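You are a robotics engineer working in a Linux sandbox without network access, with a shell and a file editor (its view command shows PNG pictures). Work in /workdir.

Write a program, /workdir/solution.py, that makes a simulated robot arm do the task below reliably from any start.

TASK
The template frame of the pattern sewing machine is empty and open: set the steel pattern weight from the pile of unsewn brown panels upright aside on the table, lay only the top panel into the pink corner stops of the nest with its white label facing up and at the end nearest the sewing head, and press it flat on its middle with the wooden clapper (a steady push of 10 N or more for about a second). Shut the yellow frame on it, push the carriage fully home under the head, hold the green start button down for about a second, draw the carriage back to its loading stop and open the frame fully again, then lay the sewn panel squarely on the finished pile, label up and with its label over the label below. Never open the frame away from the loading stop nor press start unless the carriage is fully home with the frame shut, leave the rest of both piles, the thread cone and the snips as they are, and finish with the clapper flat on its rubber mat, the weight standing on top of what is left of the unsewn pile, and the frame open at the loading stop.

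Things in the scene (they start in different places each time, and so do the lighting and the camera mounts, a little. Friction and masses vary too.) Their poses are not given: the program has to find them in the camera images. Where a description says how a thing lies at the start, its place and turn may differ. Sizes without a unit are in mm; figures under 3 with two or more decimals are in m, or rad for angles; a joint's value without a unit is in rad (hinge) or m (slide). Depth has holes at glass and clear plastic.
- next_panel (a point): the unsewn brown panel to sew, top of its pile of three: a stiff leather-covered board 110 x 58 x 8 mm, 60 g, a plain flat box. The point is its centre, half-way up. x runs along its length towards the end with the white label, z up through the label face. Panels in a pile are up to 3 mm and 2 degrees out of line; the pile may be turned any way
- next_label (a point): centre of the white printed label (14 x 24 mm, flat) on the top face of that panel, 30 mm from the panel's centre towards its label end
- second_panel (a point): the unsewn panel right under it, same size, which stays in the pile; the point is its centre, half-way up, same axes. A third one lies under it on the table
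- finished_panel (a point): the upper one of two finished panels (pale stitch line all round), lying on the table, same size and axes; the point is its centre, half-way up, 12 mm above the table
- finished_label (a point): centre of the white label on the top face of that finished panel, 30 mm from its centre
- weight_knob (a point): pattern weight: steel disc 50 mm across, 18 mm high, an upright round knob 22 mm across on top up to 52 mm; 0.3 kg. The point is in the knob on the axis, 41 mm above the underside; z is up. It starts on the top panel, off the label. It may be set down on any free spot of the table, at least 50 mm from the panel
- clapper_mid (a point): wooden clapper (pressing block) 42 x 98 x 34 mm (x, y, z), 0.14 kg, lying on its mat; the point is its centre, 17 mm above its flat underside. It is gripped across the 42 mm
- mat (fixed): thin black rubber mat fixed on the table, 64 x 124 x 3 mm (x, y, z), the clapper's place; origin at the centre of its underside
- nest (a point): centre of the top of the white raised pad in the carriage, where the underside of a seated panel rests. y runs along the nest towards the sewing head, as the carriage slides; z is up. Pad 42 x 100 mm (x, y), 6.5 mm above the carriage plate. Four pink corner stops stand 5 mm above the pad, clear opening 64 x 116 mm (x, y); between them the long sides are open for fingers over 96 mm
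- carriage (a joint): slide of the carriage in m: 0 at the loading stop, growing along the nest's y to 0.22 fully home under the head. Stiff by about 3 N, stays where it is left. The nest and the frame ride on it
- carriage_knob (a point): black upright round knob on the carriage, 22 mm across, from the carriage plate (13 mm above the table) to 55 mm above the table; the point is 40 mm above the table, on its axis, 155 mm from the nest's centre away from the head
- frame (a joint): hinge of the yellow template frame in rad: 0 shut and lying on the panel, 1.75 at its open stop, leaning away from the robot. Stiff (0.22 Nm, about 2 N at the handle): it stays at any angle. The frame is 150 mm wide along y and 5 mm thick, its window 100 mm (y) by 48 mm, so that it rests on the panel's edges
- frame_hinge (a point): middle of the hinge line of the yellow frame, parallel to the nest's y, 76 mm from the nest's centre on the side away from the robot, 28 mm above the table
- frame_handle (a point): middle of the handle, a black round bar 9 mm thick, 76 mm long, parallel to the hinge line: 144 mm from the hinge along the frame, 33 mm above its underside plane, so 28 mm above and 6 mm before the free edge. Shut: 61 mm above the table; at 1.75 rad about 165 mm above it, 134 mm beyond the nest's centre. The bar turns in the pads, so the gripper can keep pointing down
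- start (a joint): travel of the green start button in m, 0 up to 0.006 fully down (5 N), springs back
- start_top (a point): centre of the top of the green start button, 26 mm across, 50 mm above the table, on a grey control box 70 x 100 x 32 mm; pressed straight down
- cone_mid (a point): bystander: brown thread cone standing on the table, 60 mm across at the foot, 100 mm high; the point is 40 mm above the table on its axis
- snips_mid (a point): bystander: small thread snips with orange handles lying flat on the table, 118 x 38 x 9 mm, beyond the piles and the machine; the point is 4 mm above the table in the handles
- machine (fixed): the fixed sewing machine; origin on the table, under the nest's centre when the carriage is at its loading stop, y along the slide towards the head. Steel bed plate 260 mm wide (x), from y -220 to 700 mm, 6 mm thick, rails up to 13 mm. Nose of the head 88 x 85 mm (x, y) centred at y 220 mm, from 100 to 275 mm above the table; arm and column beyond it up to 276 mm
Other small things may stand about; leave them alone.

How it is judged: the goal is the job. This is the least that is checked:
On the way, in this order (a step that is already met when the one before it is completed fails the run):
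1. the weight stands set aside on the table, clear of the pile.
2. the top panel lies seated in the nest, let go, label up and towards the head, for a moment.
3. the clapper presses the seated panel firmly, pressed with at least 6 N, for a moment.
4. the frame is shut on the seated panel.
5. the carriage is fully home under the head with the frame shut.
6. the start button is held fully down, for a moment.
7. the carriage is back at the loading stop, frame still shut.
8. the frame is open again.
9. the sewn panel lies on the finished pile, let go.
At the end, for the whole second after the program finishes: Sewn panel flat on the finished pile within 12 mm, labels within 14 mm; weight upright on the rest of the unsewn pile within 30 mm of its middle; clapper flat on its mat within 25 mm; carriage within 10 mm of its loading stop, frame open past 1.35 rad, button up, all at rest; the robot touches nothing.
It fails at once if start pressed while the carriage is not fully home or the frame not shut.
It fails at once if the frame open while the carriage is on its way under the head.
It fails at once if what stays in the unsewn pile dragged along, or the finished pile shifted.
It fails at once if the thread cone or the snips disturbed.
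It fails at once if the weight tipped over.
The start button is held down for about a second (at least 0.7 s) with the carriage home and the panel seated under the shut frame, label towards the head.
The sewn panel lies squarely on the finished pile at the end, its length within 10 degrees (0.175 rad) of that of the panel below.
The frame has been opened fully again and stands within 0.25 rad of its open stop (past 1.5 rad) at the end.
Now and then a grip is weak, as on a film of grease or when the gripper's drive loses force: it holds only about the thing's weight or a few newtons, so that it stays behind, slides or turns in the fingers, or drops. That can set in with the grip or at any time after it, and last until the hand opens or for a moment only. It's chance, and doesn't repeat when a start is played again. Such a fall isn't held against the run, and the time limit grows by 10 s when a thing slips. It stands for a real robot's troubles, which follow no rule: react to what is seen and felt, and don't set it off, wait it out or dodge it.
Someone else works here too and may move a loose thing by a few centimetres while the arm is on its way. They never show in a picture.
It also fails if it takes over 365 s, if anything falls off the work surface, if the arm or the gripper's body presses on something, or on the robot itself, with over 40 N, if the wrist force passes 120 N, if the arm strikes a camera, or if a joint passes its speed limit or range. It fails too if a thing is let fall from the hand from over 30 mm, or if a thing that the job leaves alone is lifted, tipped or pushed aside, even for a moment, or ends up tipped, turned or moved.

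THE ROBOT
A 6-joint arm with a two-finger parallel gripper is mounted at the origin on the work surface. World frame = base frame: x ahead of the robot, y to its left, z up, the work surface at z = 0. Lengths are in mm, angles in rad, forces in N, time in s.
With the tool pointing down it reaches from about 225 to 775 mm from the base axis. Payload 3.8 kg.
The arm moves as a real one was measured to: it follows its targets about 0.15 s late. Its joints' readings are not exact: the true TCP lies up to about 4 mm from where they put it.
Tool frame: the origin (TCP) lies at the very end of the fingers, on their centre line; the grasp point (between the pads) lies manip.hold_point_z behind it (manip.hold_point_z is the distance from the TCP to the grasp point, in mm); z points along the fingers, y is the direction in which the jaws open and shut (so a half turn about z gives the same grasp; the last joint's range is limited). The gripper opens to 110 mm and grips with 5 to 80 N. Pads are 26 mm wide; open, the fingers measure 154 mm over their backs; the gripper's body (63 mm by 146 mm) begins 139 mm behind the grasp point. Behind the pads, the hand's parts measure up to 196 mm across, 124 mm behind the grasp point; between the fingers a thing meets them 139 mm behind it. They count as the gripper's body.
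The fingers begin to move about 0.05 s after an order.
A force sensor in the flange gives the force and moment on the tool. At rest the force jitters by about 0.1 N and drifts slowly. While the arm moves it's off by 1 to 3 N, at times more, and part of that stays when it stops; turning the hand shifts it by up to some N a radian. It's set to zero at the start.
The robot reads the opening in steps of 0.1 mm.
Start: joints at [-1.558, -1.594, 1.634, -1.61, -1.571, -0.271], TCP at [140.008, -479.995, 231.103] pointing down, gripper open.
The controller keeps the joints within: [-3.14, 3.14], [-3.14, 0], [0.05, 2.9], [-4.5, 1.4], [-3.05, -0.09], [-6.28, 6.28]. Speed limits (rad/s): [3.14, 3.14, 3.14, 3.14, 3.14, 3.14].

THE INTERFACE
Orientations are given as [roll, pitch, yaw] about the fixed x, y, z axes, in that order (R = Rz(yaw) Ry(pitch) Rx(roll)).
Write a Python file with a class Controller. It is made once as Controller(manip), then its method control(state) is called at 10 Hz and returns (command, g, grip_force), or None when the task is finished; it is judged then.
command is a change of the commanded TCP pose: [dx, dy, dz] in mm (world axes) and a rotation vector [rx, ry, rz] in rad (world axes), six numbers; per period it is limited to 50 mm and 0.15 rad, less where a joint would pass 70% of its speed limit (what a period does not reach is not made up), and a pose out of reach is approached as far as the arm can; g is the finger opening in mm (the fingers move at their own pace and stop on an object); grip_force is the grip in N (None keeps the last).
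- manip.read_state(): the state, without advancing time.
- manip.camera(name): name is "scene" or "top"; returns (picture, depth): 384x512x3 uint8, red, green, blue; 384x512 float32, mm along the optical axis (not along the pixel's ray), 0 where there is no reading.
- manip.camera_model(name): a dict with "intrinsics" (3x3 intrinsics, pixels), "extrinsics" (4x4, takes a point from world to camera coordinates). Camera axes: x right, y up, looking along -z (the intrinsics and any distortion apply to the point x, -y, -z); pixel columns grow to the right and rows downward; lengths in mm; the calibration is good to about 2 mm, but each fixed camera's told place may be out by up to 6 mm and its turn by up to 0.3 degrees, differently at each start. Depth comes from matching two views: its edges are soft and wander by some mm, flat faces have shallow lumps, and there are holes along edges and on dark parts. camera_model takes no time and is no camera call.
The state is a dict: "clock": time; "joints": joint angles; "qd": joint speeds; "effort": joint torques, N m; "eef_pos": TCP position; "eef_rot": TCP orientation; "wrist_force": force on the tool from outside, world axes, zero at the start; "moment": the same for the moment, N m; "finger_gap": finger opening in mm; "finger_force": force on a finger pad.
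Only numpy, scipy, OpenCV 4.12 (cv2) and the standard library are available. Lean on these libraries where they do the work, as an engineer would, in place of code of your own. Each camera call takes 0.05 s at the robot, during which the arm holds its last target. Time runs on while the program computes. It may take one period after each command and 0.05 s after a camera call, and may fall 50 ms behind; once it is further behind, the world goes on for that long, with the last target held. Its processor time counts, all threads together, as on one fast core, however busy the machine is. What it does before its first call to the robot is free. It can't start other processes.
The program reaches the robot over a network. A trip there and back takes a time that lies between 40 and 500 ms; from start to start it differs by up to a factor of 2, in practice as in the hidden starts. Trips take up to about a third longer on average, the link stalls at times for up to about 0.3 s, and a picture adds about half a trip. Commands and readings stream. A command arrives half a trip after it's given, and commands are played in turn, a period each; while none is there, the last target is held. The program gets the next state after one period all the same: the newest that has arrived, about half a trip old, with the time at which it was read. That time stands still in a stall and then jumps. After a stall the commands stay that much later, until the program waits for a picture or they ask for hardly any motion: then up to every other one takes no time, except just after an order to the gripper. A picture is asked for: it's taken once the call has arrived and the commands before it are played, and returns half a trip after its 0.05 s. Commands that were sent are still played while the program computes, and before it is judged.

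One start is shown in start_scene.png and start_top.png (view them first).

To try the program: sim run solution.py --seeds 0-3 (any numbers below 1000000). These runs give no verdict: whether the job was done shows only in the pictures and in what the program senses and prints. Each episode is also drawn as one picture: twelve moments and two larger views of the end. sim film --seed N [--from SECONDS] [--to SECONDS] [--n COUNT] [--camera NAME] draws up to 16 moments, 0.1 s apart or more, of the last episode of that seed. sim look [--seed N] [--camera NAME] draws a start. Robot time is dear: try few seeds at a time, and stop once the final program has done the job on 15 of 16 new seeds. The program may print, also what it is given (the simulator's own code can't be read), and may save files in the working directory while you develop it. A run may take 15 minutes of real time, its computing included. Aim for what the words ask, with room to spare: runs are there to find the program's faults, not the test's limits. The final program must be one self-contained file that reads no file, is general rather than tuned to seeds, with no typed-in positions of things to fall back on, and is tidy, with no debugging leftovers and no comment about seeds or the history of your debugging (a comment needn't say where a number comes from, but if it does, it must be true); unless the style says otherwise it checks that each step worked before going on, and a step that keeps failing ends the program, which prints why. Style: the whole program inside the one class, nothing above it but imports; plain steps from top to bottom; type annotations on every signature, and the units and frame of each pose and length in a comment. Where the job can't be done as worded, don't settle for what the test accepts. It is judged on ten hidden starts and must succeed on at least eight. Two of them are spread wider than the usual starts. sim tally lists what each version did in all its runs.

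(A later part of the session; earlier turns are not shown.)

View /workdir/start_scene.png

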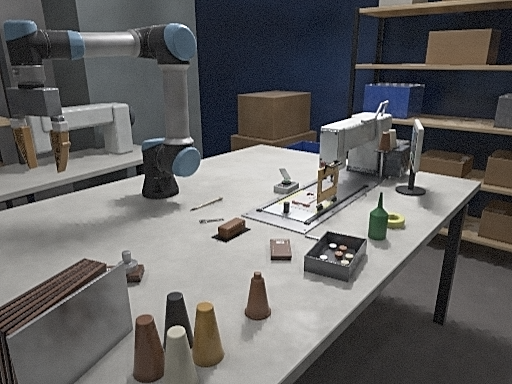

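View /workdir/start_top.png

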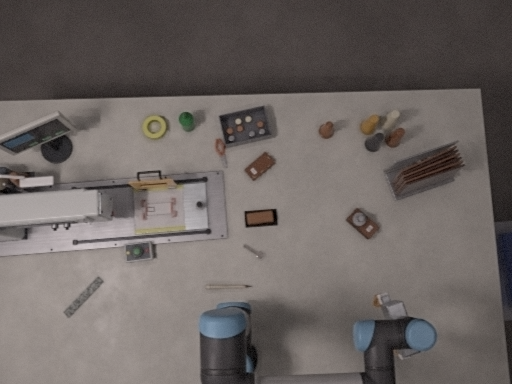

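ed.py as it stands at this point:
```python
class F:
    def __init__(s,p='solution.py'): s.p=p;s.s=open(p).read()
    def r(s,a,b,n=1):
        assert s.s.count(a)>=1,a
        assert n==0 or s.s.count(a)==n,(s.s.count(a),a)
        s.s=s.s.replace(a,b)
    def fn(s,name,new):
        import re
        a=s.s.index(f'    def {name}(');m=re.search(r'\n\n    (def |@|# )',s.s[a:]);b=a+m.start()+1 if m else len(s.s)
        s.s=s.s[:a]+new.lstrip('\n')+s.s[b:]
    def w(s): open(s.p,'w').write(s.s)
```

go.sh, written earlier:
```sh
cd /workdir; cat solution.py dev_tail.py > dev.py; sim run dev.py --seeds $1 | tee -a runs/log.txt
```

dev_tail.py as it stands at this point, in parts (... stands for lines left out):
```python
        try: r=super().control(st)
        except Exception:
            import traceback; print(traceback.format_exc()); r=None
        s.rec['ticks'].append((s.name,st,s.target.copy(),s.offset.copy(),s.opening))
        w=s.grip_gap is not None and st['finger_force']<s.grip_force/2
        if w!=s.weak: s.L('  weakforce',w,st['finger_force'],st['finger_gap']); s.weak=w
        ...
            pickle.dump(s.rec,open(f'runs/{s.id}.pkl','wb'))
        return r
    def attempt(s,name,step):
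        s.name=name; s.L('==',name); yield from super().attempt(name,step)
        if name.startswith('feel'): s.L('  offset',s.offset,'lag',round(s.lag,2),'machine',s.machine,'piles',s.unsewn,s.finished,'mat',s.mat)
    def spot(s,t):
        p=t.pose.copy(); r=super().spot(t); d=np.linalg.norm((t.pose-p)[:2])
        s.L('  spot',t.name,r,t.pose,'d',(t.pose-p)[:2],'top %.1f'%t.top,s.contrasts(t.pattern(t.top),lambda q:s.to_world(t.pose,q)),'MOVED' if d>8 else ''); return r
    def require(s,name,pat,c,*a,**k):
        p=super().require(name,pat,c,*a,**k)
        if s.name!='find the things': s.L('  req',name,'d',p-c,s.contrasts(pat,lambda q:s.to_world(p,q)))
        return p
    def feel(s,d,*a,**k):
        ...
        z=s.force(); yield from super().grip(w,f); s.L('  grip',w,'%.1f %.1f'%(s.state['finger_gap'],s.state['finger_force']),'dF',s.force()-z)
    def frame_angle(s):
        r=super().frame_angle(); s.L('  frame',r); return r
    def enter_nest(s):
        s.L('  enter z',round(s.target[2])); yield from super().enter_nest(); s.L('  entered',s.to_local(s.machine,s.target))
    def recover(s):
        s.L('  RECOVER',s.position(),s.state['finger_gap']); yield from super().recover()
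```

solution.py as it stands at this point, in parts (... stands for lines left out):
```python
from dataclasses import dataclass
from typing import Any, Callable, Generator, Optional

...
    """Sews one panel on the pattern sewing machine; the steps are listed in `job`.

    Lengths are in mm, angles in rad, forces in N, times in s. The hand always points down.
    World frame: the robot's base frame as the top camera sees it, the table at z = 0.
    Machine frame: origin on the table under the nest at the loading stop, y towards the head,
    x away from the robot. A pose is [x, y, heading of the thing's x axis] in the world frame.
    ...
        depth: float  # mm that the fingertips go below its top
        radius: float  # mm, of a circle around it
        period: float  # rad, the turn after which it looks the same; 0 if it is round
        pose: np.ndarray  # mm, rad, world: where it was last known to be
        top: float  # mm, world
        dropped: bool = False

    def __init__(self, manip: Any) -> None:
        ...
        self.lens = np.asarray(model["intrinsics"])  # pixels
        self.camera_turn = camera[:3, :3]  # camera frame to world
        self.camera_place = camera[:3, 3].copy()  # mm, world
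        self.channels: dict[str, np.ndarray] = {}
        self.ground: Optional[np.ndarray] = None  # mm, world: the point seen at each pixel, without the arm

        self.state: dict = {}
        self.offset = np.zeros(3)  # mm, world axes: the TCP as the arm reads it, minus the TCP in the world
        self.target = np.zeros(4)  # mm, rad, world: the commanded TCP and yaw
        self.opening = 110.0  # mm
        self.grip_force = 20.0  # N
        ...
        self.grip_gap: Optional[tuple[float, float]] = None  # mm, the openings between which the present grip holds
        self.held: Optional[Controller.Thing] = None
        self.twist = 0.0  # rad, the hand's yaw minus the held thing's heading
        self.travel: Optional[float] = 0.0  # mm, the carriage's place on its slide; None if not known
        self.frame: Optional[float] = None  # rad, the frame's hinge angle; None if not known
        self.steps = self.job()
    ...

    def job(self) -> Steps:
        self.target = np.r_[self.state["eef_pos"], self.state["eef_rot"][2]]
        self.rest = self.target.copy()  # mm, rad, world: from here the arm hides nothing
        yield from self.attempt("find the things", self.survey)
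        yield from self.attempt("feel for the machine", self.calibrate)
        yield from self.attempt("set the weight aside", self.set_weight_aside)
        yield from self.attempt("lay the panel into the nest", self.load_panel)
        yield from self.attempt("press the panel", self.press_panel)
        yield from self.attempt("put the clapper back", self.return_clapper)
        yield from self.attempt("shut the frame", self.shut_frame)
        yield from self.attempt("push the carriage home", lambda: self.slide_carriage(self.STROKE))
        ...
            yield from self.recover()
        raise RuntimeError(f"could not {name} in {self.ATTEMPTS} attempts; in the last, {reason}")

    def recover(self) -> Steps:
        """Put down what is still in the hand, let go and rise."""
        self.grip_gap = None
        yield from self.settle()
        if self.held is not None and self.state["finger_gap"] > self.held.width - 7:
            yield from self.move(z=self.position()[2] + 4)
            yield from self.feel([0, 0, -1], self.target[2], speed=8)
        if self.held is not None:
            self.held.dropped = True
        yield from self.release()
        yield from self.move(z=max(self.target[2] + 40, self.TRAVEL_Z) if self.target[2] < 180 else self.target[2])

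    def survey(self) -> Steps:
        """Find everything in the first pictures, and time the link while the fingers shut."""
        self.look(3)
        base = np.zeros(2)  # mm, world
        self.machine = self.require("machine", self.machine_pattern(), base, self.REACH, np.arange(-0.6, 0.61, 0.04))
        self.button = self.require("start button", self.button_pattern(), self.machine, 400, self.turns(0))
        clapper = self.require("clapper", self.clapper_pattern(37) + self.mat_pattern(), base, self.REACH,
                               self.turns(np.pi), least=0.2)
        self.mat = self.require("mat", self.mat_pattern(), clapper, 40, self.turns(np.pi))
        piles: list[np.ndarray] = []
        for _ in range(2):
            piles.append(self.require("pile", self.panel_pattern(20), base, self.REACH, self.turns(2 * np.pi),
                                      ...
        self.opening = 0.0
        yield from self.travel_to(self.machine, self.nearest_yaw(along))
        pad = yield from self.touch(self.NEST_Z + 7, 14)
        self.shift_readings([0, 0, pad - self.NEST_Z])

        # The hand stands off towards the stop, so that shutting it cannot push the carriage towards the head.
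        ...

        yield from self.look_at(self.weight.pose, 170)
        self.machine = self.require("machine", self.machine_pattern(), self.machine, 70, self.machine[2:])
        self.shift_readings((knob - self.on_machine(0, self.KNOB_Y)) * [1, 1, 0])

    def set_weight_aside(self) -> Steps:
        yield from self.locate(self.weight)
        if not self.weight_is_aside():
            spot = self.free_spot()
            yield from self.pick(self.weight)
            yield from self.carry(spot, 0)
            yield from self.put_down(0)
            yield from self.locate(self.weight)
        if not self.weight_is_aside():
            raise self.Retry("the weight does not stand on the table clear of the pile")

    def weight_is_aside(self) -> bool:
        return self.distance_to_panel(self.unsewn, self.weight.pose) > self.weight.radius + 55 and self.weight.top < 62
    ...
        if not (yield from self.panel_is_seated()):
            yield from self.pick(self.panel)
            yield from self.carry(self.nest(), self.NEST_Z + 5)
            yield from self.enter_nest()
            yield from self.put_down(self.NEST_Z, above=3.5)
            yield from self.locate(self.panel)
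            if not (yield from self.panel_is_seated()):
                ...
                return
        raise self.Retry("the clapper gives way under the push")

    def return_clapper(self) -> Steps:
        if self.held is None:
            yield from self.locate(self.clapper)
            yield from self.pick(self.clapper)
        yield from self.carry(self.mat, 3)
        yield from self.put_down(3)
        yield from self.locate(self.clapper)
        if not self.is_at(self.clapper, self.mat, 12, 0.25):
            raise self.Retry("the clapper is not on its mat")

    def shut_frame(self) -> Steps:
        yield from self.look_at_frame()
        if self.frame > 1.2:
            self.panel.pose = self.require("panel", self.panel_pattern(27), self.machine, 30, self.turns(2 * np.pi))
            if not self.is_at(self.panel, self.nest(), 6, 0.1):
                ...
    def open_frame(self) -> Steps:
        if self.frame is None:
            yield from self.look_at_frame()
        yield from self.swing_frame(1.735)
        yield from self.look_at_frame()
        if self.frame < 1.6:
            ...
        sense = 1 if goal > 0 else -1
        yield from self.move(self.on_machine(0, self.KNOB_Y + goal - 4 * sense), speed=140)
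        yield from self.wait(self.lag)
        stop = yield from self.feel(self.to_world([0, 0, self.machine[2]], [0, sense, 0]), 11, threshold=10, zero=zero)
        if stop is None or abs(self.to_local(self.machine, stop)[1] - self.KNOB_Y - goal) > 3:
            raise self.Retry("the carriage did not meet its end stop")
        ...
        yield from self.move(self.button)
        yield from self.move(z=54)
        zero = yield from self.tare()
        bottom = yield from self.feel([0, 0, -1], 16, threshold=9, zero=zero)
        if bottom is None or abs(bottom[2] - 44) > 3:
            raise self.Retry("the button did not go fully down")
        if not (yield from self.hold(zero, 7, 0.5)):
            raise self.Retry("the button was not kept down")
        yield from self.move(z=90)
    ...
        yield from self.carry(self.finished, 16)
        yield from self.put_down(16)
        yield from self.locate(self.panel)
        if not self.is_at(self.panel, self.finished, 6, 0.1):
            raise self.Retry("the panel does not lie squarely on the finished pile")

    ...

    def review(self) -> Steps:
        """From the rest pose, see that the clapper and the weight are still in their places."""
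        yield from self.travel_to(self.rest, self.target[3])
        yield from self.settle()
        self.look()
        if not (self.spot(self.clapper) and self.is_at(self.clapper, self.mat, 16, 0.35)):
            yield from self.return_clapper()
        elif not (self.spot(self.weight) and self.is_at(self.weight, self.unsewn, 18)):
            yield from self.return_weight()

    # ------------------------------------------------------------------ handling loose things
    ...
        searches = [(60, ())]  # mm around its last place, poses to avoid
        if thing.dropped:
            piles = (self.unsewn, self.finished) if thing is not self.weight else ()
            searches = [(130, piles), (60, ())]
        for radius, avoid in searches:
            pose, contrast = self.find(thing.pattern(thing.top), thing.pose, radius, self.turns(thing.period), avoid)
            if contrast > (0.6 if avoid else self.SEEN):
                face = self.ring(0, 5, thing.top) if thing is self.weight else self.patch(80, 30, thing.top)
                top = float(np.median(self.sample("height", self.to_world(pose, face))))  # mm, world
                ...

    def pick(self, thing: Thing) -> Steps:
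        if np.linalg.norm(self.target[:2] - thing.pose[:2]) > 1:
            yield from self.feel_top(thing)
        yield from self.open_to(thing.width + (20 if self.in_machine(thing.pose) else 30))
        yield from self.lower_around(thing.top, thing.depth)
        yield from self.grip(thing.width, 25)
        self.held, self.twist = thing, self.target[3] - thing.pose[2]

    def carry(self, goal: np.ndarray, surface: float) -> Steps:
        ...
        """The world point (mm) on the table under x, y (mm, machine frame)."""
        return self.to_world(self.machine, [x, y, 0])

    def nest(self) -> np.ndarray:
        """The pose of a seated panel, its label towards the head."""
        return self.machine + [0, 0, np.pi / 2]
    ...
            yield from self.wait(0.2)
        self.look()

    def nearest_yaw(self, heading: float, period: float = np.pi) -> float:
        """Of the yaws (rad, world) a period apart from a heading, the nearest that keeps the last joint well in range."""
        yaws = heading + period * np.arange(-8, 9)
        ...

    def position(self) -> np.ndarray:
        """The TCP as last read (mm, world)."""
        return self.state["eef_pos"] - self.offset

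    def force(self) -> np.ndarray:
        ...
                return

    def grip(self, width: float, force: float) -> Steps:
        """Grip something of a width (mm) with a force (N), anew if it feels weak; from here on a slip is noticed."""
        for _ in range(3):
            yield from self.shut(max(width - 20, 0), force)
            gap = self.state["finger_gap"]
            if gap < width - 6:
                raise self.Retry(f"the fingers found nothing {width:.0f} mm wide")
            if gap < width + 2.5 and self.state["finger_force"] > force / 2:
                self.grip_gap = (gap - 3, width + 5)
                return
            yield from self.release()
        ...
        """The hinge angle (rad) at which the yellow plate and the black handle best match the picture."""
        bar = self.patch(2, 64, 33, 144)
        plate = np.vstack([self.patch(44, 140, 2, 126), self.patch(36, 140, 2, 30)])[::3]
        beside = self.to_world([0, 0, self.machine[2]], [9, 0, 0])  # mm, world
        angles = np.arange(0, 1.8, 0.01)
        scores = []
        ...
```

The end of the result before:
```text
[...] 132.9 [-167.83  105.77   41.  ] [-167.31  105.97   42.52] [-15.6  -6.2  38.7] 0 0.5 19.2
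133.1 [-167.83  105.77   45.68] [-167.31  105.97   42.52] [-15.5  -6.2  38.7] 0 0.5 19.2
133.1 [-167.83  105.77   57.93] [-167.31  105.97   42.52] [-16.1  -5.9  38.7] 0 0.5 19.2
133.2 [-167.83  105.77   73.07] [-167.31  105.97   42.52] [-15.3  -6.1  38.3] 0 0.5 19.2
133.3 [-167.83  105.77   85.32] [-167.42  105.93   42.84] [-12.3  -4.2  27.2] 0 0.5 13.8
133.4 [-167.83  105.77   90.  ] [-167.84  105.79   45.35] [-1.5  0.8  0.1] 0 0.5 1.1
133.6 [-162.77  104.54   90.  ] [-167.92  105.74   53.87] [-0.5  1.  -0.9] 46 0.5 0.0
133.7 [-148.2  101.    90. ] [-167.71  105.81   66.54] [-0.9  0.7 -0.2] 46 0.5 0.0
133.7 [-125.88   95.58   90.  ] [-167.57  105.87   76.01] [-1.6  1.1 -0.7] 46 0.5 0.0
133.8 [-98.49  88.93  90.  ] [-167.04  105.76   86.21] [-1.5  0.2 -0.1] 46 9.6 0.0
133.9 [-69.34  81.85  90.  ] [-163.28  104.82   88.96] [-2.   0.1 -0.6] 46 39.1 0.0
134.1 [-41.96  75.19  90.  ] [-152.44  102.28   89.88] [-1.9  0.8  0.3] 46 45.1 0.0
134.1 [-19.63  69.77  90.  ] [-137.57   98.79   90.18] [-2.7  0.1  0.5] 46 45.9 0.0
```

```bash
cd /workdir; python3 - <<'E'
from ed import F
f=F()
f.r("World frame: the robot's base frame as the top camera sees it, the table at z = 0.","World frame: the robot's base frame as the arm reads it, with the table at z = 0.")
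f.r("        self.offset = np.zeros(3)  # mm, world axes: the TCP as the arm reads it, minus the TCP in the world\n","        self.z_error = 0.0  # mm by which the arm reads its TCP too high\n")
f.r("        self.travel: Optional[float] = 0.0  # mm,","\n        self.rest = np.zeros(3)  # mm, world: the TCP at the start, where the arm hides nothing\n        self.machine = np.zeros(3)  # this and the next four: poses, mm and rad, world\n        self.button = np.zeros(3)\n        self.mat = np.zeros(3)\n        self.unsewn = np.zeros(3)\n        self.finished = np.zeros(3)\n        self.weight = self.Thing(\"weight\", self.weight_pattern, height=52, width=22, depth=22, radius=25, period=0)\n        self.panel = self.Thing(\"panel\", self.panel_pattern, height=8, width=58, depth=5.5, radius=62, period=2 * np.pi)\n        self.clapper = self.Thing(\"clapper\", self.clapper_pattern, height=34, width=42, depth=20, radius=54, period=np.pi)\n        self.travel: Optional[float] = None  # mm,")
f.r("""        pose: np.ndarray  # mm, rad, world: where it was last known to be
        top: float  # mm, world
""","""        pose: np.ndarray = field(default_factory=lambda: np.zeros(3))  # mm, rad, world: where it was last known to be
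        top: float = 0.0  # mm, world
""")
f.r("import dataclass","import dataclass, field")
f.r("        self.channels: dict[str, np.ndarray] = {}\n","        self.channels: dict[str, np.ndarray] = {}  # of the last picture\n        self.first_channels: dict[str, np.ndarray] = {}\n")
f.r('''        self.rest = self.target.copy()  # mm, rad, world: from here the arm hides nothing
        yield from self.attempt("find the things", self.survey)
        yield from self.attempt("feel for the machine", self.calibrate)
''','''        self.rest = self.target[:3].copy()
        yield from self.time_link()
        yield from self.attempt("draw the carriage to its loading stop", self.feel_knob)
        yield from self.attempt("make room over the nest", self.clear_nest)
        yield from self.attempt("feel for the nest", self.feel_nest)
        yield from self.attempt("find the things", self.survey)
''')
f.fn("recover",'''
    def recover(self) -> Steps:
        """Put down what is still in the hand, let go and rise clear."""
        self.grip_gap = None
        yield from self.settle()
        if self.held is not None:
            self.held.dropped = True
            if self.state["finger_gap"] > self.held.width - 9:
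                yield from self.move(z=self.position()[2] + 4)
                yield from self.feel([0, 0, -1], self.target[2], speed=8)
        yield from self.release()
        yield from self.move(z=max(self.target[2], self.TRAVEL_Z if self.frame is not None else 205))

    def time_link(self) -> Steps:
        """Measure how late an order shows in the readings, by shutting the fingers a little."""
        yield from self.wait(0.3)
        start, gap = self.state["clock"], self.state["finger_gap"]
        self.opening = 76.0
        while abs(self.state["finger_gap"] - gap) < 2 and self.state["clock"] < start + 1:
            yield from self.tick(self.target)
        self.lag = self.state["clock"] - start + 0.1
''')
f.fn("survey",'''
    def feel_knob(self) -> Steps:
        """Find the machine in a picture, draw its carriage to the stop, and fix its place by feeling the knob."""
        yield from self.look_from_rest()
        self.machine = self.require("machine", self.machine_pattern(), np.zeros(2), self.REACH, np.arange(-0.6, 0.61, 0.04))
        self.frame = self.frame_angle()
        forward = self.machine_axis(1)

        # The hand stands off towards the stop, so that shutting it cannot push the carriage towards the head.
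        self.opening = 76.0
        yield from self.travel_to(self.on_machine(0, self.KNOB_Y - 12), self.nearest_yaw(self.machine[2]))
        yield from self.lower_around(55, 20)
        zero = yield from self.tare()
        yield from self.shut(0.0, 20)
        stop = yield from self.feel(-forward, 80, speed=9, threshold=10, zero=zero)
        if stop is None or not self.KNOB_GAP - 4 < self.state["finger_gap"] < 72:
            raise self.Retry("the stop was not felt")
        knob = stop + forward * max(self.state["finger_gap"] - self.KNOB_GAP, 0) / 2  # mm, world
        self.opening = 64.0
        yield from self.move(knob, speed=60)
        yield from self.settle()
        yield from self.move(yaw=self.nearest_yaw(self.machine[2] + np.pi / 2))
        knob = yield from self.centre_on(22)
        self.machine[:2] = (knob - self.KNOB_Y * forward)[:2]
        self.travel = 0.0

    def clear_nest(self) -> Steps:
        """Lay the frame back to its open stop if it stands so upright that the hand would meet it over the nest."""
        if self.frame is None:
            yield from self.look_at_frame()
        if self.frame < 1.68:
            yield from self.swing_frame(self.OPEN)
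            self.frame = self.OPEN

    def feel_nest(self) -> Steps:
        """Feel the nest's pad for its height and its middle; with the knob, that gives the machine's heading."""
        knob = self.on_machine(0, self.KNOB_Y)  # mm, world
        self.opening = 0.0
        yield from self.travel_to(self.machine, self.nearest_yaw(self.machine[2] + np.pi / 2))
        error = (yield from self.touch(self.NEST_Z + 7, 14)) - self.NEST_Z  # mm
        self.z_error += error
        self.target[2] -= error
        yield from self.move(z=self.NEST_Z + 5)
        yield from self.open_to(60)
        yield from self.lower_around(self.NEST_Z, 4.5)
        middle = yield from self.centre_on(42)
        if np.linalg.norm(middle[:2] - self.machine[:2]) > 5:
            raise self.Retry("the pad is not where the knob puts it")
        self.machine = np.r_[middle[:2], np.arctan2(knob[0] - middle[0], middle[1] - knob[1])]

    def centre_on(self, width: float) -> Steps:
        """Shut the jaws, along the machine's x, on a fixed part of a width (mm); returns its middle (mm, world)."""
        across = self.machine_axis(0)
        zero = yield from self.tare()
        yield from self.shut(width - 20, 20)
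        for _ in range(6):
            push, gap = (self.force() - zero) @ across, self.state["finger_gap"]
            error = push / self.ARM_STIFFNESS + np.sign(push) * max(gap - width + 1, 0) / 2  # mm, machine x
            if abs(error) < 0.4 and width - 7 < gap < width + 1:
                middle = self.target[:3] + error * across
                yield from self.release()
                return middle
            yield from self.move(self.target[:3] + error * across, speed=30)
            yield from self.settle()
        raise self.Retry("the jaws did not centre")

    def survey(self) -> Steps:
        """Line the camera up with the machine as it was felt, and find everything else."""
        yield from self.look_from_rest()
        seen = self.require("machine", self.machine_pattern(), self.machine, 25, self.machine[2:])
        self.camera_place = self.to_world(self.machine, [*self.to_local(seen, self.camera_place), self.camera_place[2]])
        self.camera_turn = Rotation.from_rotvec([0, 0, self.machine[2] - seen[2]]).as_matrix() @ self.camera_turn
        self.frame = self.frame_angle()
        yield from self.clear_nest()

        base = np.zeros(2)  # mm, world
        self.button = self.require("start button", self.button_pattern(), self.machine, 400, self.turns(0))
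        clapper = self.require("clapper", self.clapper_pattern(37) + self.mat_pattern(), base, self.REACH,
                               self.turns(np.pi), least=0.2)
        self.mat = self.require("mat", self.mat_pattern(), clapper, 50, self.turns(np.pi))
        piles: list[np.ndarray] = []
        for _ in range(2):
            piles.append(self.require("pile", self.panel_pattern(20), base, self.REACH, self.turns(2 * np.pi),
                                      avoid=(self.mat, self.machine, *piles), least=0.3))
        weights = [self.find(self.weight_pattern(76), pile, 50, self.turns(0)) for pile in piles]
        unsewn = int(weights[1][1] > weights[0][1])
        if weights[unsewn][1] < self.SEEN:
            raise self.Retry("the weight is on neither pile")
        self.unsewn, self.finished = piles[unsewn], piles[1 - unsewn]
        self.weight.pose, self.weight.top = weights[unsewn][0], 76.0
        self.panel.pose, self.panel.top = self.unsewn, 24.0
        self.clapper.pose, self.clapper.top = clapper, 37.0
''')
f.fn("calibrate","@@")
f.r("@@\n","")
f.r("    GATE =","    OPEN = 1.735  # rad, the frame just short of its open stop\n    GATE =")
f.r("swing_frame(1.735)","swing_frame(self.OPEN)")
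f.r("yield from self.put_down(self.NEST_Z, above=3.5)","yield from self.put_down(self.NEST_Z, above=6)")
f.r("yield from self.enter_nest()","yield from self.line_up_panel()")
f.fn("enter_nest",'''
    def line_up_panel(self) -> Steps:
        """Touch the held panel's end to the carriage knob, and from there bring its middle over the nest's."""
        touching = self.KNOB_Y + 11 + 55  # mm, machine y of the panel's middle when its end meets the knob
        yield from self.move(self.on_machine(0, touching + 11), z=self.NEST_Z + 18, speed=150)
        contact = yield from self.feel(-self.machine_axis(1), 24, threshold=4)
        if contact is None:
            raise self.Retry("the panel's end did not meet the knob")
        yield from self.move(self.on_machine(0, self.to_local(self.machine, contact)[1] - touching), speed=150)
        yield from self.wait(0.2)
''')
f.fn("return_clapper",'''
    def return_clapper(self) -> Steps:
        if self.held is None:
            yield from self.locate(self.clapper)
            if self.is_at(self.clapper, self.mat, 12, 0.25):
                return
            yield from self.pick(self.clapper)
        yield from self.carry(self.mat, 3)
        yield from self.put_down(3)
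        yield from self.locate(self.clapper)
        if not self.is_at(self.clapper, self.mat, 12, 0.25):
            raise self.Retry("the clapper is not on its mat")
''')
f.r("self.to_world([0, 0, self.machine[2]], [0, sense, 0]), 11,","sense * self.machine_axis(1), 11,")
f.r("beside = self.to_world([0, 0, self.machine[2]], [9, 0, 0])","beside = 9 * self.machine_axis(0)")
f.r("16, threshold=9, zero=zero)","16, speed=4, threshold=9, zero=zero)")
f.r("self.hold(zero, 7, 0.5)","self.hold(zero, 7, 0.25)")
f.r("self.is_at(self.panel, self.finished, 6, 0.1)","self.is_at(self.panel, self.finished, 7.5, 0.1)")
f.r('''        yield from self.locate(self.weight)
        yield from self.pick(self.weight)
        yield from self.carry(self.unsewn, 16)''','''        yield from self.locate(self.weight)
        if self.is_at(self.weight, self.unsewn, 14):
            return
        yield from self.pick(self.weight)
        yield from self.carry(self.unsewn, 16)''')
f.r('''        yield from self.travel_to(self.rest, self.target[3])
        yield from self.settle()
        self.look()
''','''        yield from self.look_from_rest()
''')
f.r("        elif not (self.spot(self.weight) and self.is_at(self.weight, self.unsewn, 18)):\n            yield from self.return_weight()","            yield from self.look_from_rest()\n        if not (self.spot(self.weight) and self.is_at(self.weight, self.unsewn, 18)):\n            yield from self.return_weight()")
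f.r('''            yield from self.feel_top(thing)
        yield from self.open_to''','''            yield from self.feel_top(thing)
        if thing is self.panel and thing.top < 20 and any(self.is_at(thing, pile, 20) for pile in (self.unsewn, self.finished)):
            thing.dropped = True
            raise self.Retry("the panel under the hand belongs to its pile")
        yield from self.open_to''')
f.r("searches = [(130, piles), (60, ())]","searches = [(130, piles), (60, ()), (300, piles)]")
f.r("(0.6 if avoid else self.SEEN)","(0.6 if radius > 60 else self.SEEN)")
f.r("    def nest(self)",'''    def machine_axis(self, index: int) -> np.ndarray:
        """The machine's x (0) or y (1) direction in the world."""
        return self.to_world([0, 0, self.machine[2]], np.eye(3)[index])

    def nest(self)''')
f.r("    def nearest_yaw(",'''    def look_from_rest(self) -> Steps:
        """Take a picture with the arm out of the way of everything."""
        if np.linalg.norm(self.rest[:2] - self.target[:2]) > 20:
            yield from self.travel_to(self.rest, self.target[3])
            yield from self.wait(0.2)
        self.look(3)

    def nearest_yaw(''')
f.r('return self.state["eef_pos"] - self.offset','return self.state["eef_pos"] - [0, 0, self.z_error]')
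f.fn("shift_readings","@@");f.r("@@\n","")
f.r("            if gap < width - 6:\n","            if gap < least:\n")
f.r("self.grip_gap = (gap - 3, width + 5)","self.grip_gap = (least, width + 5)")
f.r('''a slip is noticed."""
''','''a slip is noticed."""
        least = max(width - 9, 2)  # mm; the pads give by a few
''')
f.w()
f=F('dev_tail.py')
f.r("if name.startswith('feel'): s.L('  offset',s.offset,'lag'","if name.startswith('find'): s.L('  camshift',s.camera_place-s.cp,'z',round(s.z_error,2),'lag'")
f.r("s.name=name;","s.name=name; s.cp=s.camera_place.copy();")
f.r("s.offset.copy()","np.array([0,0,s.z_error])")
f.r("if s.name!='find the things':","if s.name[:4] not in('find','draw') or name=='machine' and len(c)==3:")
f.r("'d',p-c,","'d',(p-c)*[1,1,57.3],")
f.fn("enter_nest",'''
    def centre_on(s,w):
        p=s.target[:3].copy(); r=yield from super().centre_on(w); s.L('  centred',w,r-p); return r
''')
f.w()
E
time ./go.sh 4-7
```

```text
seed 4: ran (121.96 s, 4.51 s of it while the program computed)
  peaks (forces smoothed over 0.04 s; joint_speed as a share of its limit): {'wrist_N': 32.27, 'joint_speed': 0.49}
  printed:
    id 685627
       0.6 == draw the carriage to its loading stop
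       0.6   frame 1.6300000000000001
      10.1   felt [  -0.12 -162.61   34.96] F [ 7.59 22.51 -2.47]
      14.6   release (no grip) 19.311000000000003 19.994073496054625
      15.0   centred 22 [ 1.2  -0.11  0.  ]
      15.0 == make room over the nest
      19.6   grip 9 6.2 20.0 dF [-1.63  0.05 -0.42]
      22.3 == feel for the nest
      25.5   touch 20.9
      29.1   release (no grip) 39.483000000000004 19.98329222202301
      29.5   centred 42 [-1.34  0.12  0.  ]
      29.5 == find the things
      33.8   req machine d [ 0.16 -3.68 -0.38] [0.85 1.1  1.05 0.88]
      33.8   frame 1.74
      33.8   camshift [1.95 2.26 0.  ] z 1.4 lag 0.39 machine [486.69 240.57  -0.08] piles [ 575.27 -123.34    0.04] [ 379.7  -413.59    4.69] mat [ 365.12 -247.65    1.64]
      33.8 == set the weight aside
      38.0   spot weight True [ 555.47 -124.35    0.02] d [-0.11  1.43] top 76.0 [1.15 1.2 ] 
      42.0   touch 76.1
      45.9   grip 22 19.2 25.0 dF [ 0.13 -0.35  0.43]
      51.4   felt [ 109.93 -497.05   30.92] F [ 3.12  4.84 15.67]
      53.6   spot weight True [ 553.69 -265.38    0.02] d [-2.17 -1.59] top 52.0 [1.07 0.92] 
      53.6 == lay the panel into the nest
      55.1   spot panel True [ 574.02 -123.24    0.04] d [-1.25  0.1 ] top 24.0 [1.11 1.18 0.84] 
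      59.8   touch 24.1
      62.6   grip 58 55.4 25.0 dF [ 0.1   0.35 -0.04]
      72.6   felt [ -0.1  -91.8   37.63] F [ 6.62 17.09  0.56]
      76.4   felt [ 1.   -2.46 22.38] F [ 0.47  1.32 22.87]
      79.5   spot panel True [486.52 240.26   1.52] d [-0.98  2.22] top 27.5 [0.9  0.92 0.85] 
      84.3   touch 27.5
      84.5 == press the panel
      88.1   spot clapper True [ 367.04 -249.34    1.6 ] d [ 1.38 -1.49] top 37.0 [0.97 1.12] 
      91.9   touch 36.8
      95.5   grip 42 40.5 24.8 dF [-0.01 -0.2   0.11]
    Could not press the panel: the clapper slides in the fingers
     107.3   felt [ 1.05  0.11 34.95] F [-2.39  1.45 30.79]
     107.3   release (no grip) 40.467000000000006 25.013433694839478
     110.1   spot clapper False [487.75 240.59   1.49] d [0. 0.] top 36.8 [0.24 1.11] 
     111.9   spot clapper False [487.75 240.59   1.49] d [0. 0.] top 36.8 [0.07 1.18] 
    Could not press the panel: the clapper is not to be seen
     112.8   release (no grip) 56.45700000000001 0.0
     114.2   spot clapper False [487.75 240.59   1.49] d [0. 0.] top 36.8 [-0.1   1.11] 
     115.8   spot clapper False [487.75 240.59   1.49] d [0. 0.] top 36.8 [0.06 1.15] 
    Could not press the panel: the clapper is not to be seen
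     116.5   release (no grip) 72.44700000000002 0.0
     117.9   spot clapper False [487.75 240.59   1.49] d [0. 0.] top 36.8 [0.05 1.16] 
     119.5   spot clapper False [487.75 240.59   1.49] d [0. 0.] top 36.8 [0.09 1.15] 
    Could not press the panel: the clapper is not to be seen
     120.2   release (no grip) 88.437 0.0
    Stopped: could not press the panel in 4 attempts; in the last, the clapper is not to be seen
     120.5 peaks [0, 24, 7, 15, 7, 17, 24, 31]
seed 5: ran (233.23 s, 5.12 s of it while the program computed)
  peaks (forces smoothed over 0.04 s; joint_speed as a share of its limit): {'wrist_N': 38.89, 'joint_speed': 0.55}
  printed:
    id 694963
       0.8 == draw the carriage to its loading stop
       0.8   frame 1.46
      12.8   felt [  -0.01 -176.86   34.99] F [ 5.9  25.54 -6.82]
      17.4   release (no grip) 19.311000000000003 19.993234257563017
      17.8   centred 22 [ 1.3  -0.06  0.  ]
      17.8 == make room over the nest
      22.5   grip 9 6.2 20.0 dF [-0.98  0.26  0.41]
      25.7 == feel for the nest
      28.9   touch 21.1
      32.5   release (no grip) 39.483000000000004 19.976241812109947
      33.0   centred 42 [-1.34  0.07  0.  ]
      33.0 == find the things
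      37.5   req machine d [-0.22 -5.8  -0.5 ] [1.28 1.06 0.87 1.04]
      37.5   frame 1.74
      37.5   camshift [3.28 3.53 0.  ] z 1.62 lag 0.51 machine [543.67 301.69  -0.04] piles [ 423.07 -307.74    5.77] [ 646.18 -179.2     0.04] mat [ 417.51 -145.41    1.9 ]
      37.5 == set the weight aside
      41.2   spot weight True [ 411.49 -306.76    0.06] d [ 0.27 -2.8 ] top 76.0 [1.13 1.1 ] 
      45.3   touch 75.7
      49.0   grip 22 19.2 25.0 dF [-0.57 -0.17  0.05]
      54.4   felt [-187.23 -726.25   30.56] F [-2.   -0.04 20.92]
      56.6   spot weight True [ 330.42 -409.32    0.  ] d [3.02 7.12] top 52.0 [1.02 0.89] 
      56.6 == lay the panel into the nest
      58.2   spot panel True [ 422.92 -307.03    5.77] d [-0.15  0.7 ] top 24.0 [1.3  1.03 1.03] 
      62.7   touch 23.7
      65.6   grip 58 55.4 25.0 dF [ 0.72 -0.11  0.04]
      78.6   felt [ -0.15 -91.09  37.68] F [ 2.25 15.01 -0.68]
      82.5   felt [ 0.77 -1.79 22.68] F [-4.14 -2.16 19.96]
      85.6   spot panel True [544.31 302.54   1.55] d [-0.06  2.67] top 27.5 [0.87 1.2  1.19] 
      90.6   touch 27.5
      90.8 == press the panel
      94.3   spot clapper True [ 416.9  -148.49    1.89] d [-0.63 -2.1 ] top 37.0 [1.21 1.21] 
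      98.4   touch 36.6
     103.1   release (no grip) 41.697 3.0214814096689224
     104.2   grip 42 39.9 25.0 dF [-0.2   0.02  0.12]
     113.3   felt [ 1.2   1.1  42.04] F [-4.5  -1.94 18.28]
     115.2 == put the clapper back
     124.0   felt [-107.88 -451.97   17.7 ] F [-13.41   8.87  35.53]
     126.3   spot clapper True [ 419.98 -145.94    1.89] d [ 2.29 -0.36] top 37.0 [1.22 1.24] 
     126.3 == shut the frame
     128.8   frame 1.74
     128.8   req panel d [ 1.17  0.83 90.74] [0.9  1.21 1.24]
     134.5   grip 9 4.7 20.0 dF [ 0.68 -0.18 -0.42]
     144.3   touch 61.8
     144.7 == push the carriage home
     148.8   grip 22 17.8 25.0 dF [-0.62 -1.34  0.44]
     154.0   felt [-0.35 64.76 32.97] F [-11.43 -20.48  10.75]
     155.2 == press start
     161.4   felt [-196.91   58.73   42.97] F [-6.51 -5.77 20.33]
     162.2 == draw the carriage back
     166.3   grip 22 17.8 25.0 dF [-0.11 -0.45  0.06]
     171.8   felt [   0.32 -155.41   32.93] F [ 8.33 16.72 -8.34]
     172.9 == open the frame
     177.8   grip 9 4.7 20.0 dF [-3.1  -0.44  1.39]
     185.2   frame 1.73
     185.2 == lay the panel on the finished pile
     187.5   req finished pile d [ 0.83 -0.32  0.11] [1.34 1.25 1.3 ]
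     189.6   spot panel True [544.84 302.67   1.54] d [0.   0.14] top 27.5 [0.88 1.21 1.25] 
     194.6   touch 27.4
     197.5   grip 58 53.1 25.0 dF [-0.12 -0.11 -0.56]
     205.8   weakforce True 5.3463102132081985 56.703
     206.4   weakforce False 25.40379368510912 54.24300000000001
     207.4   felt [ 123.26 -477.01   15.97] F [-1.36 -0.63 16.9 ]
     209.7   spot panel True [ 645.77 -180.59    0.02] d [-1.87 -0.69] top 24.0 [1.37 1.18 1.26] 
     209.7 == put the weight back
     211.9   req unsewn pile d [-0.44 -1.06 -0.36] [1.34 1.21 1.08]
     213.6   spot weight True [ 329.53 -411.35    0.04] d [-0.88 -2.03] top 52.0 [1.03 0.9 ] 
     217.5   touch 51.3
     221.5   grip 22 17.8 25.0 dF [-0.25 -0.29 -0.22]
     227.1   felt [ -96.18 -614.9    44.29] F [ 2.64 -0.13  4.85]
     229.2   spot weight True [ 420.4  -307.64    0.14] d [-2.43  1.21] top 68.0 [1.13 1.08] 
     229.2 == check the finished work
     230.8   spot clapper True [ 419.71 -145.74    1.88] d [-0.28  0.2 ] top 37.0 [1.23 1.18] 
     230.8   spot weight True [ 421.8  -307.24    0.09] d [1.41 0.4 ] top 68.0 [1.06 1.08] 
    The job is done.
     230.8 peaks [0, 28, 6, 15, 6, 21, 21, 21, 39, 8, 26, 22, 21, 16, 17, 10, 5]
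seed 6: ran (155.92 s, 5.01 s of it while the program computed)
  peaks (forces smoothed over 0.04 s; joint_speed as a share of its limit): {'wrist_N': 32.38, 'joint_speed': 0.43}
  printed:
    id 932847
       0.6 == draw the carriage to its loading stop
       0.6   frame 1.45
      11.4   felt [  -0.11 -166.91   34.91] F [-0.66 27.54 -2.65]
      16.6   release (no grip) 19.311000000000003 19.9943657311087
      17.1   centred 22 [ 2.06 -0.04  0.  ]
      17.1 == make room over the nest
      21.9   grip 9 6.2 20.0 dF [ 1.07  0.23 -0.03]
      24.6 == feel for the nest
      27.9   touch 21.0
      31.8   release (no grip) 39.483000000000004 19.99592687934637
      32.2   centred 42 [ 0.5  -0.01  0.  ]
      32.2 == find the things
      36.6   req machine d [-2.51 -1.    0.27] [1.03 0.98 0.95 0.79]
      36.6   frame 1.73
      36.6   camshift [0.86 1.97 0.  ] z 1.48 lag 0.4 machine [512.76 262.81  -0.02] piles [ 438.19 -481.4     5.55] [ 653.99 -195.4     5.76] mat [ 423.18 -155.41    1.85]
      36.6 == set the weight aside
      40.6   spot weight True [ 419.9  -470.58    0.02] d [0.15 0.5 ] top 76.0 [1.09 1.22] 
      44.7   touch 76.1
      48.6   grip 22 19.2 25.0 dF [-0.11  1.17  0.26]
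      54.1   felt [-187.71 -801.56   30.86] F [-1.31  5.   20.31]
      56.4   spot weight True [ 299.72 -531.46    0.04] d [-6.73  2.7 ] top 52.0 [1.04 0.87] 
      56.4 == lay the panel into the nest
      57.9   spot panel True [ 437.99 -480.63    5.55] d [-0.2   0.77] top 24.0 [0.91 1.03 0.76] 
      62.1   touch 24.2
      65.0   grip 58 55.4 25.0 dF [-0.33 -0.04 -0.31]
      78.4   felt [ -0.1  -95.45  37.55] F [-2.26  5.58 -0.44]
      81.8   felt [ 0.77 -6.21 23.46] F [-8.25 -6.46 19.61]
      84.9   spot panel True [512.6  262.75   1.58] d [-0.79  6.17] top 27.5 [0.85 0.77 0.92] 
      89.9   touch 27.3
      90.1 == press the panel
      93.5   spot clapper True [ 419.67 -151.16    1.8 ] d [-2.32  2.67] top 37.0 [0.96 1.14] 
      97.6   touch 36.4
     101.5   grip 42 39.9 25.0 dF [ 0.19 -0.68 -0.05]
    Could not press the panel: the clapper slides in the fingers
     113.6   felt [ 1.07  0.33 31.93] F [-11.63  -7.13  31.31]
     113.6   release (no grip) 40.59 25.01370280981064
     116.6   spot clapper False [513.84 263.12   1.55] d [0. 0.] top 36.4 [-0.12  1.28] 
     118.4   spot clapper True [505.57 240.62   1.86] d [ -8.26 -22.5 ] top 57.8 [0.47 0.6 ] MOVED
     122.9   touch 61.2
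     126.8   release (no grip) 45.879000000000005 20.96935495405603
     128.5   release (no grip) 45.633 21.07180978984445
     130.2   release (no grip) 45.510000000000005 21.13466026505847
    Could not press the panel: the fingers get no firm grip
     130.7   release (no grip) 61.377 0.0
     133.6   spot clapper False [505.57 240.62   1.86] d [0. 0.] top 61.2 [0.39 0.6 ] 
     135.4   spot clapper True [505.71 233.89   1.96] d [ 0.13 -6.73] top 61.2 [0.42 0.56] 
     140.4   touch 61.2
     144.4   release (no grip) 48.831 19.66167113732558
     146.1   release (no grip) 48.093 19.967311899802212
     147.8   release (no grip) 47.847 20.07911041370214
    Could not press the panel: the fingers get no firm grip
     148.4   release (no grip) 63.714000000000006 0.0
     151.4   spot clapper False [505.71 233.89   1.96] d [0. 0.] top 61.2 [0.34 0.53] 
     153.2   spot clapper False [505.71 233.89   1.96] d [0. 0.] top 61.2 [0.29 0.52] 
    Could not press the panel: the clapper is not to be seen
     153.9   release (no grip) 79.70400000000001 0.0
    Stopped: could not press the panel in 4 attempts; in the last, the clapper is not to be seen
     154.4 peaks [0, 28, 3, 23, 2, 21, 22, 34]
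seed 7: ran (226.1 s, 4.64 s of it while the program computed)
  peaks (forces smoothed over 0.04 s; joint_speed as a share of its limit): {'wrist_N': 46.63, 'joint_speed': 0.56}
  printed:
    id 736038
       0.5 == draw the carriage to its loading stop
       0.5   frame 1.54
      11.4   felt [  -0.06 -175.13   34.89] F [ 2.27 28.88 -0.91]
      17.5   release (no grip) 19.311000000000003 19.996557540725917
      17.9   centred 22 [ 9.32 -0.53  0.  ]
      17.9 == make room over the nest
      22.6   grip 9 6.2 20.0 dF [-1.48 -0.02 -0.05]
      25.4 == feel for the nest
      28.6   touch 21.0
      31.4   release (no grip) 39.483000000000004 19.99927405267954
      31.8   centred 42 [-0.29  0.02  0.  ]
      31.8 == find the things
      36.0   req machine d [-9.08 -5.6  -0.05] [0.92 1.08 0.94 1.34]
      36.0   frame 1.74
      36.0   camshift [9.31 5.39 0.  ] z 1.5 lag 0.3 machine [534.73 207.89  -0.06] piles [ 664.14 -168.22    5.79] [ 412.94 -410.4     4.59] mat [ 483.52 -267.24    1.35]
      36.0 == set the weight aside
      40.5   spot weight True [ 645.04 -161.57   -0.08] d [-2.19 -0.37] top 76.0 [1.05 1.14] 
      44.5   touch 76.3
      48.3   grip 22 19.2 25.0 dF [ 0.09  0.3  -0.22]
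      52.5   felt [ 101.4  -487.93   37.16] F [-7.75  0.89 22.84]
      55.0   spot weight True [ 608.5  -282.73    0.14] d [-0.6   2.17] top 52.0 [1.13 0.94] 
      55.0 == lay the panel into the nest
      56.4   spot panel True [ 662.64 -168.59    5.8 ] d [-1.51 -0.37] top 24.0 [1.45 1.1  1.19] 
      60.8   touch 24.0
      63.8   grip 58 53.4 25.0 dF [ 0.4   0.48 -0.  ]
      76.7   felt [ -0.14 -91.25  37.49] F [ 1.52 10.72 -1.33]
      80.4   felt [ 0.83 -2.06 21.81] F [-2.88 -1.05 17.25]
      83.4   spot panel True [534.74 208.24   1.5 ] d [-0.7   2.44] top 27.5 [0.88 0.72 0.73] 
      88.3   touch 27.4
      88.5 == press the panel
      92.1   spot clapper True [ 480.27 -262.15    1.29] d [-2.73  3.82] top 37.0 [1.15 1.08] 
      96.0   touch 36.7
      99.6   grip 42 39.9 25.0 dF [ 0.42  0.03 -0.14]
     108.5   felt [ 0.66  0.51 41.7 ] F [-4.04 -1.46 15.97]
     110.2 == put the clapper back
     118.7   felt [ -24.91 -477.31   17.4 ] F [-9.04  5.84 22.66]
     120.9   spot clapper True [ 483.54 -268.26    1.36] d [-0.05 -0.94] top 37.0 [1.18 1.11] 
     120.9 == shut the frame
     123.2   frame 1.74
     123.2   req panel d [ 0.06  0.25 89.09] [0.87 0.75 0.76]
     128.6   grip 9 4.7 20.0 dF [-1.29 -0.23 -0.26]
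     138.2   touch 62.0
     138.6 == push the carriage home
     142.9   grip 22 17.8 25.0 dF [ 0.06 -0.88  0.05]
     147.8   felt [-0.69 65.02 32.9 ] F [-14.64 -20.11  11.1 ]
     148.8 == press start
     154.6   felt [-187.03   78.6    43.09] F [-6.36 -5.96 18.  ]
     155.4 == draw the carriage back
     159.5   grip 22 17.8 25.0 dF [ 0.33  0.76 -0.51]
     164.4   felt [   0.68 -155.22   33.  ] F [ 9.83 16.49 -8.13]
     165.5 == open the frame
     170.4   grip 9 4.7 20.0 dF [-1.59 -0.15  0.28]
     177.8   frame 1.73
     177.8 == lay the panel on the finished pile
     180.7   req finished pile d [ 0.29 -0.67  0.11] [1.41 1.33 1.12]
     183.6   spot panel True [534.4  208.3    1.51] d [-0.39  0.16] top 27.4 [0.88 0.75 0.77] 
     188.5   touch 27.2
     191.3   grip 58 53.3 25.0 dF [-0.32  0.11  0.04]
     200.7   felt [ -86.49 -625.71   18.37] F [-6.71  3.18 24.99]
     203.0   spot panel True [ 413.83 -407.96    4.61] d [-0.1   4.16] top 24.0 [1.47 1.29 1.02] 
     203.0 == put the weight back
     205.0   req unsewn pile d [-0.7  -1.32  2.12] [1.5  1.35 1.09]
     206.5   spot weight True [ 609.64 -282.56    0.  ] d [1.14 0.17] top 52.0 [1.1  0.95] 
     210.4   touch 52.0
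     214.1   grip 22 17.8 25.0 dF [-0.12 -0.18  0.19]
     219.4   felt [ 149.91 -370.01   46.34] F [-6.39  0.07 13.63]
     221.5   spot weight True [ 660.49 -172.07    0.08] d [-3.55 -2.25] top 68.0 [1.16 1.11] 
     221.5 == check the finished work
     223.8   spot clapper True [ 482.78 -269.13    1.36] d [-0.76 -0.87] top 37.0 [1.18 1.03] 
     223.8   spot weight True [ 663.31 -170.14    0.03] d [2.82 1.93] top 68.0 [1.06 1.07] 
    The job is done.
     223.8 peaks [0, 44, 7, 16, 5, 24, 18, 17, 25, 7, 27, 20, 21, 17, 26, 15, 6]
seed 4 drawn, picture: /workdir/pics/film_29_4.png
seed 5 drawn, picture: /workdir/pics/film_29_5.png
seed 6 drawn, picture: /workdir/pics/film_29_6.png
seed 7 drawn, picture: /workdir/pics/film_29_7.png
4 run

real	2m27.718s
user	0m0.039s
sys	0m0.000s
```

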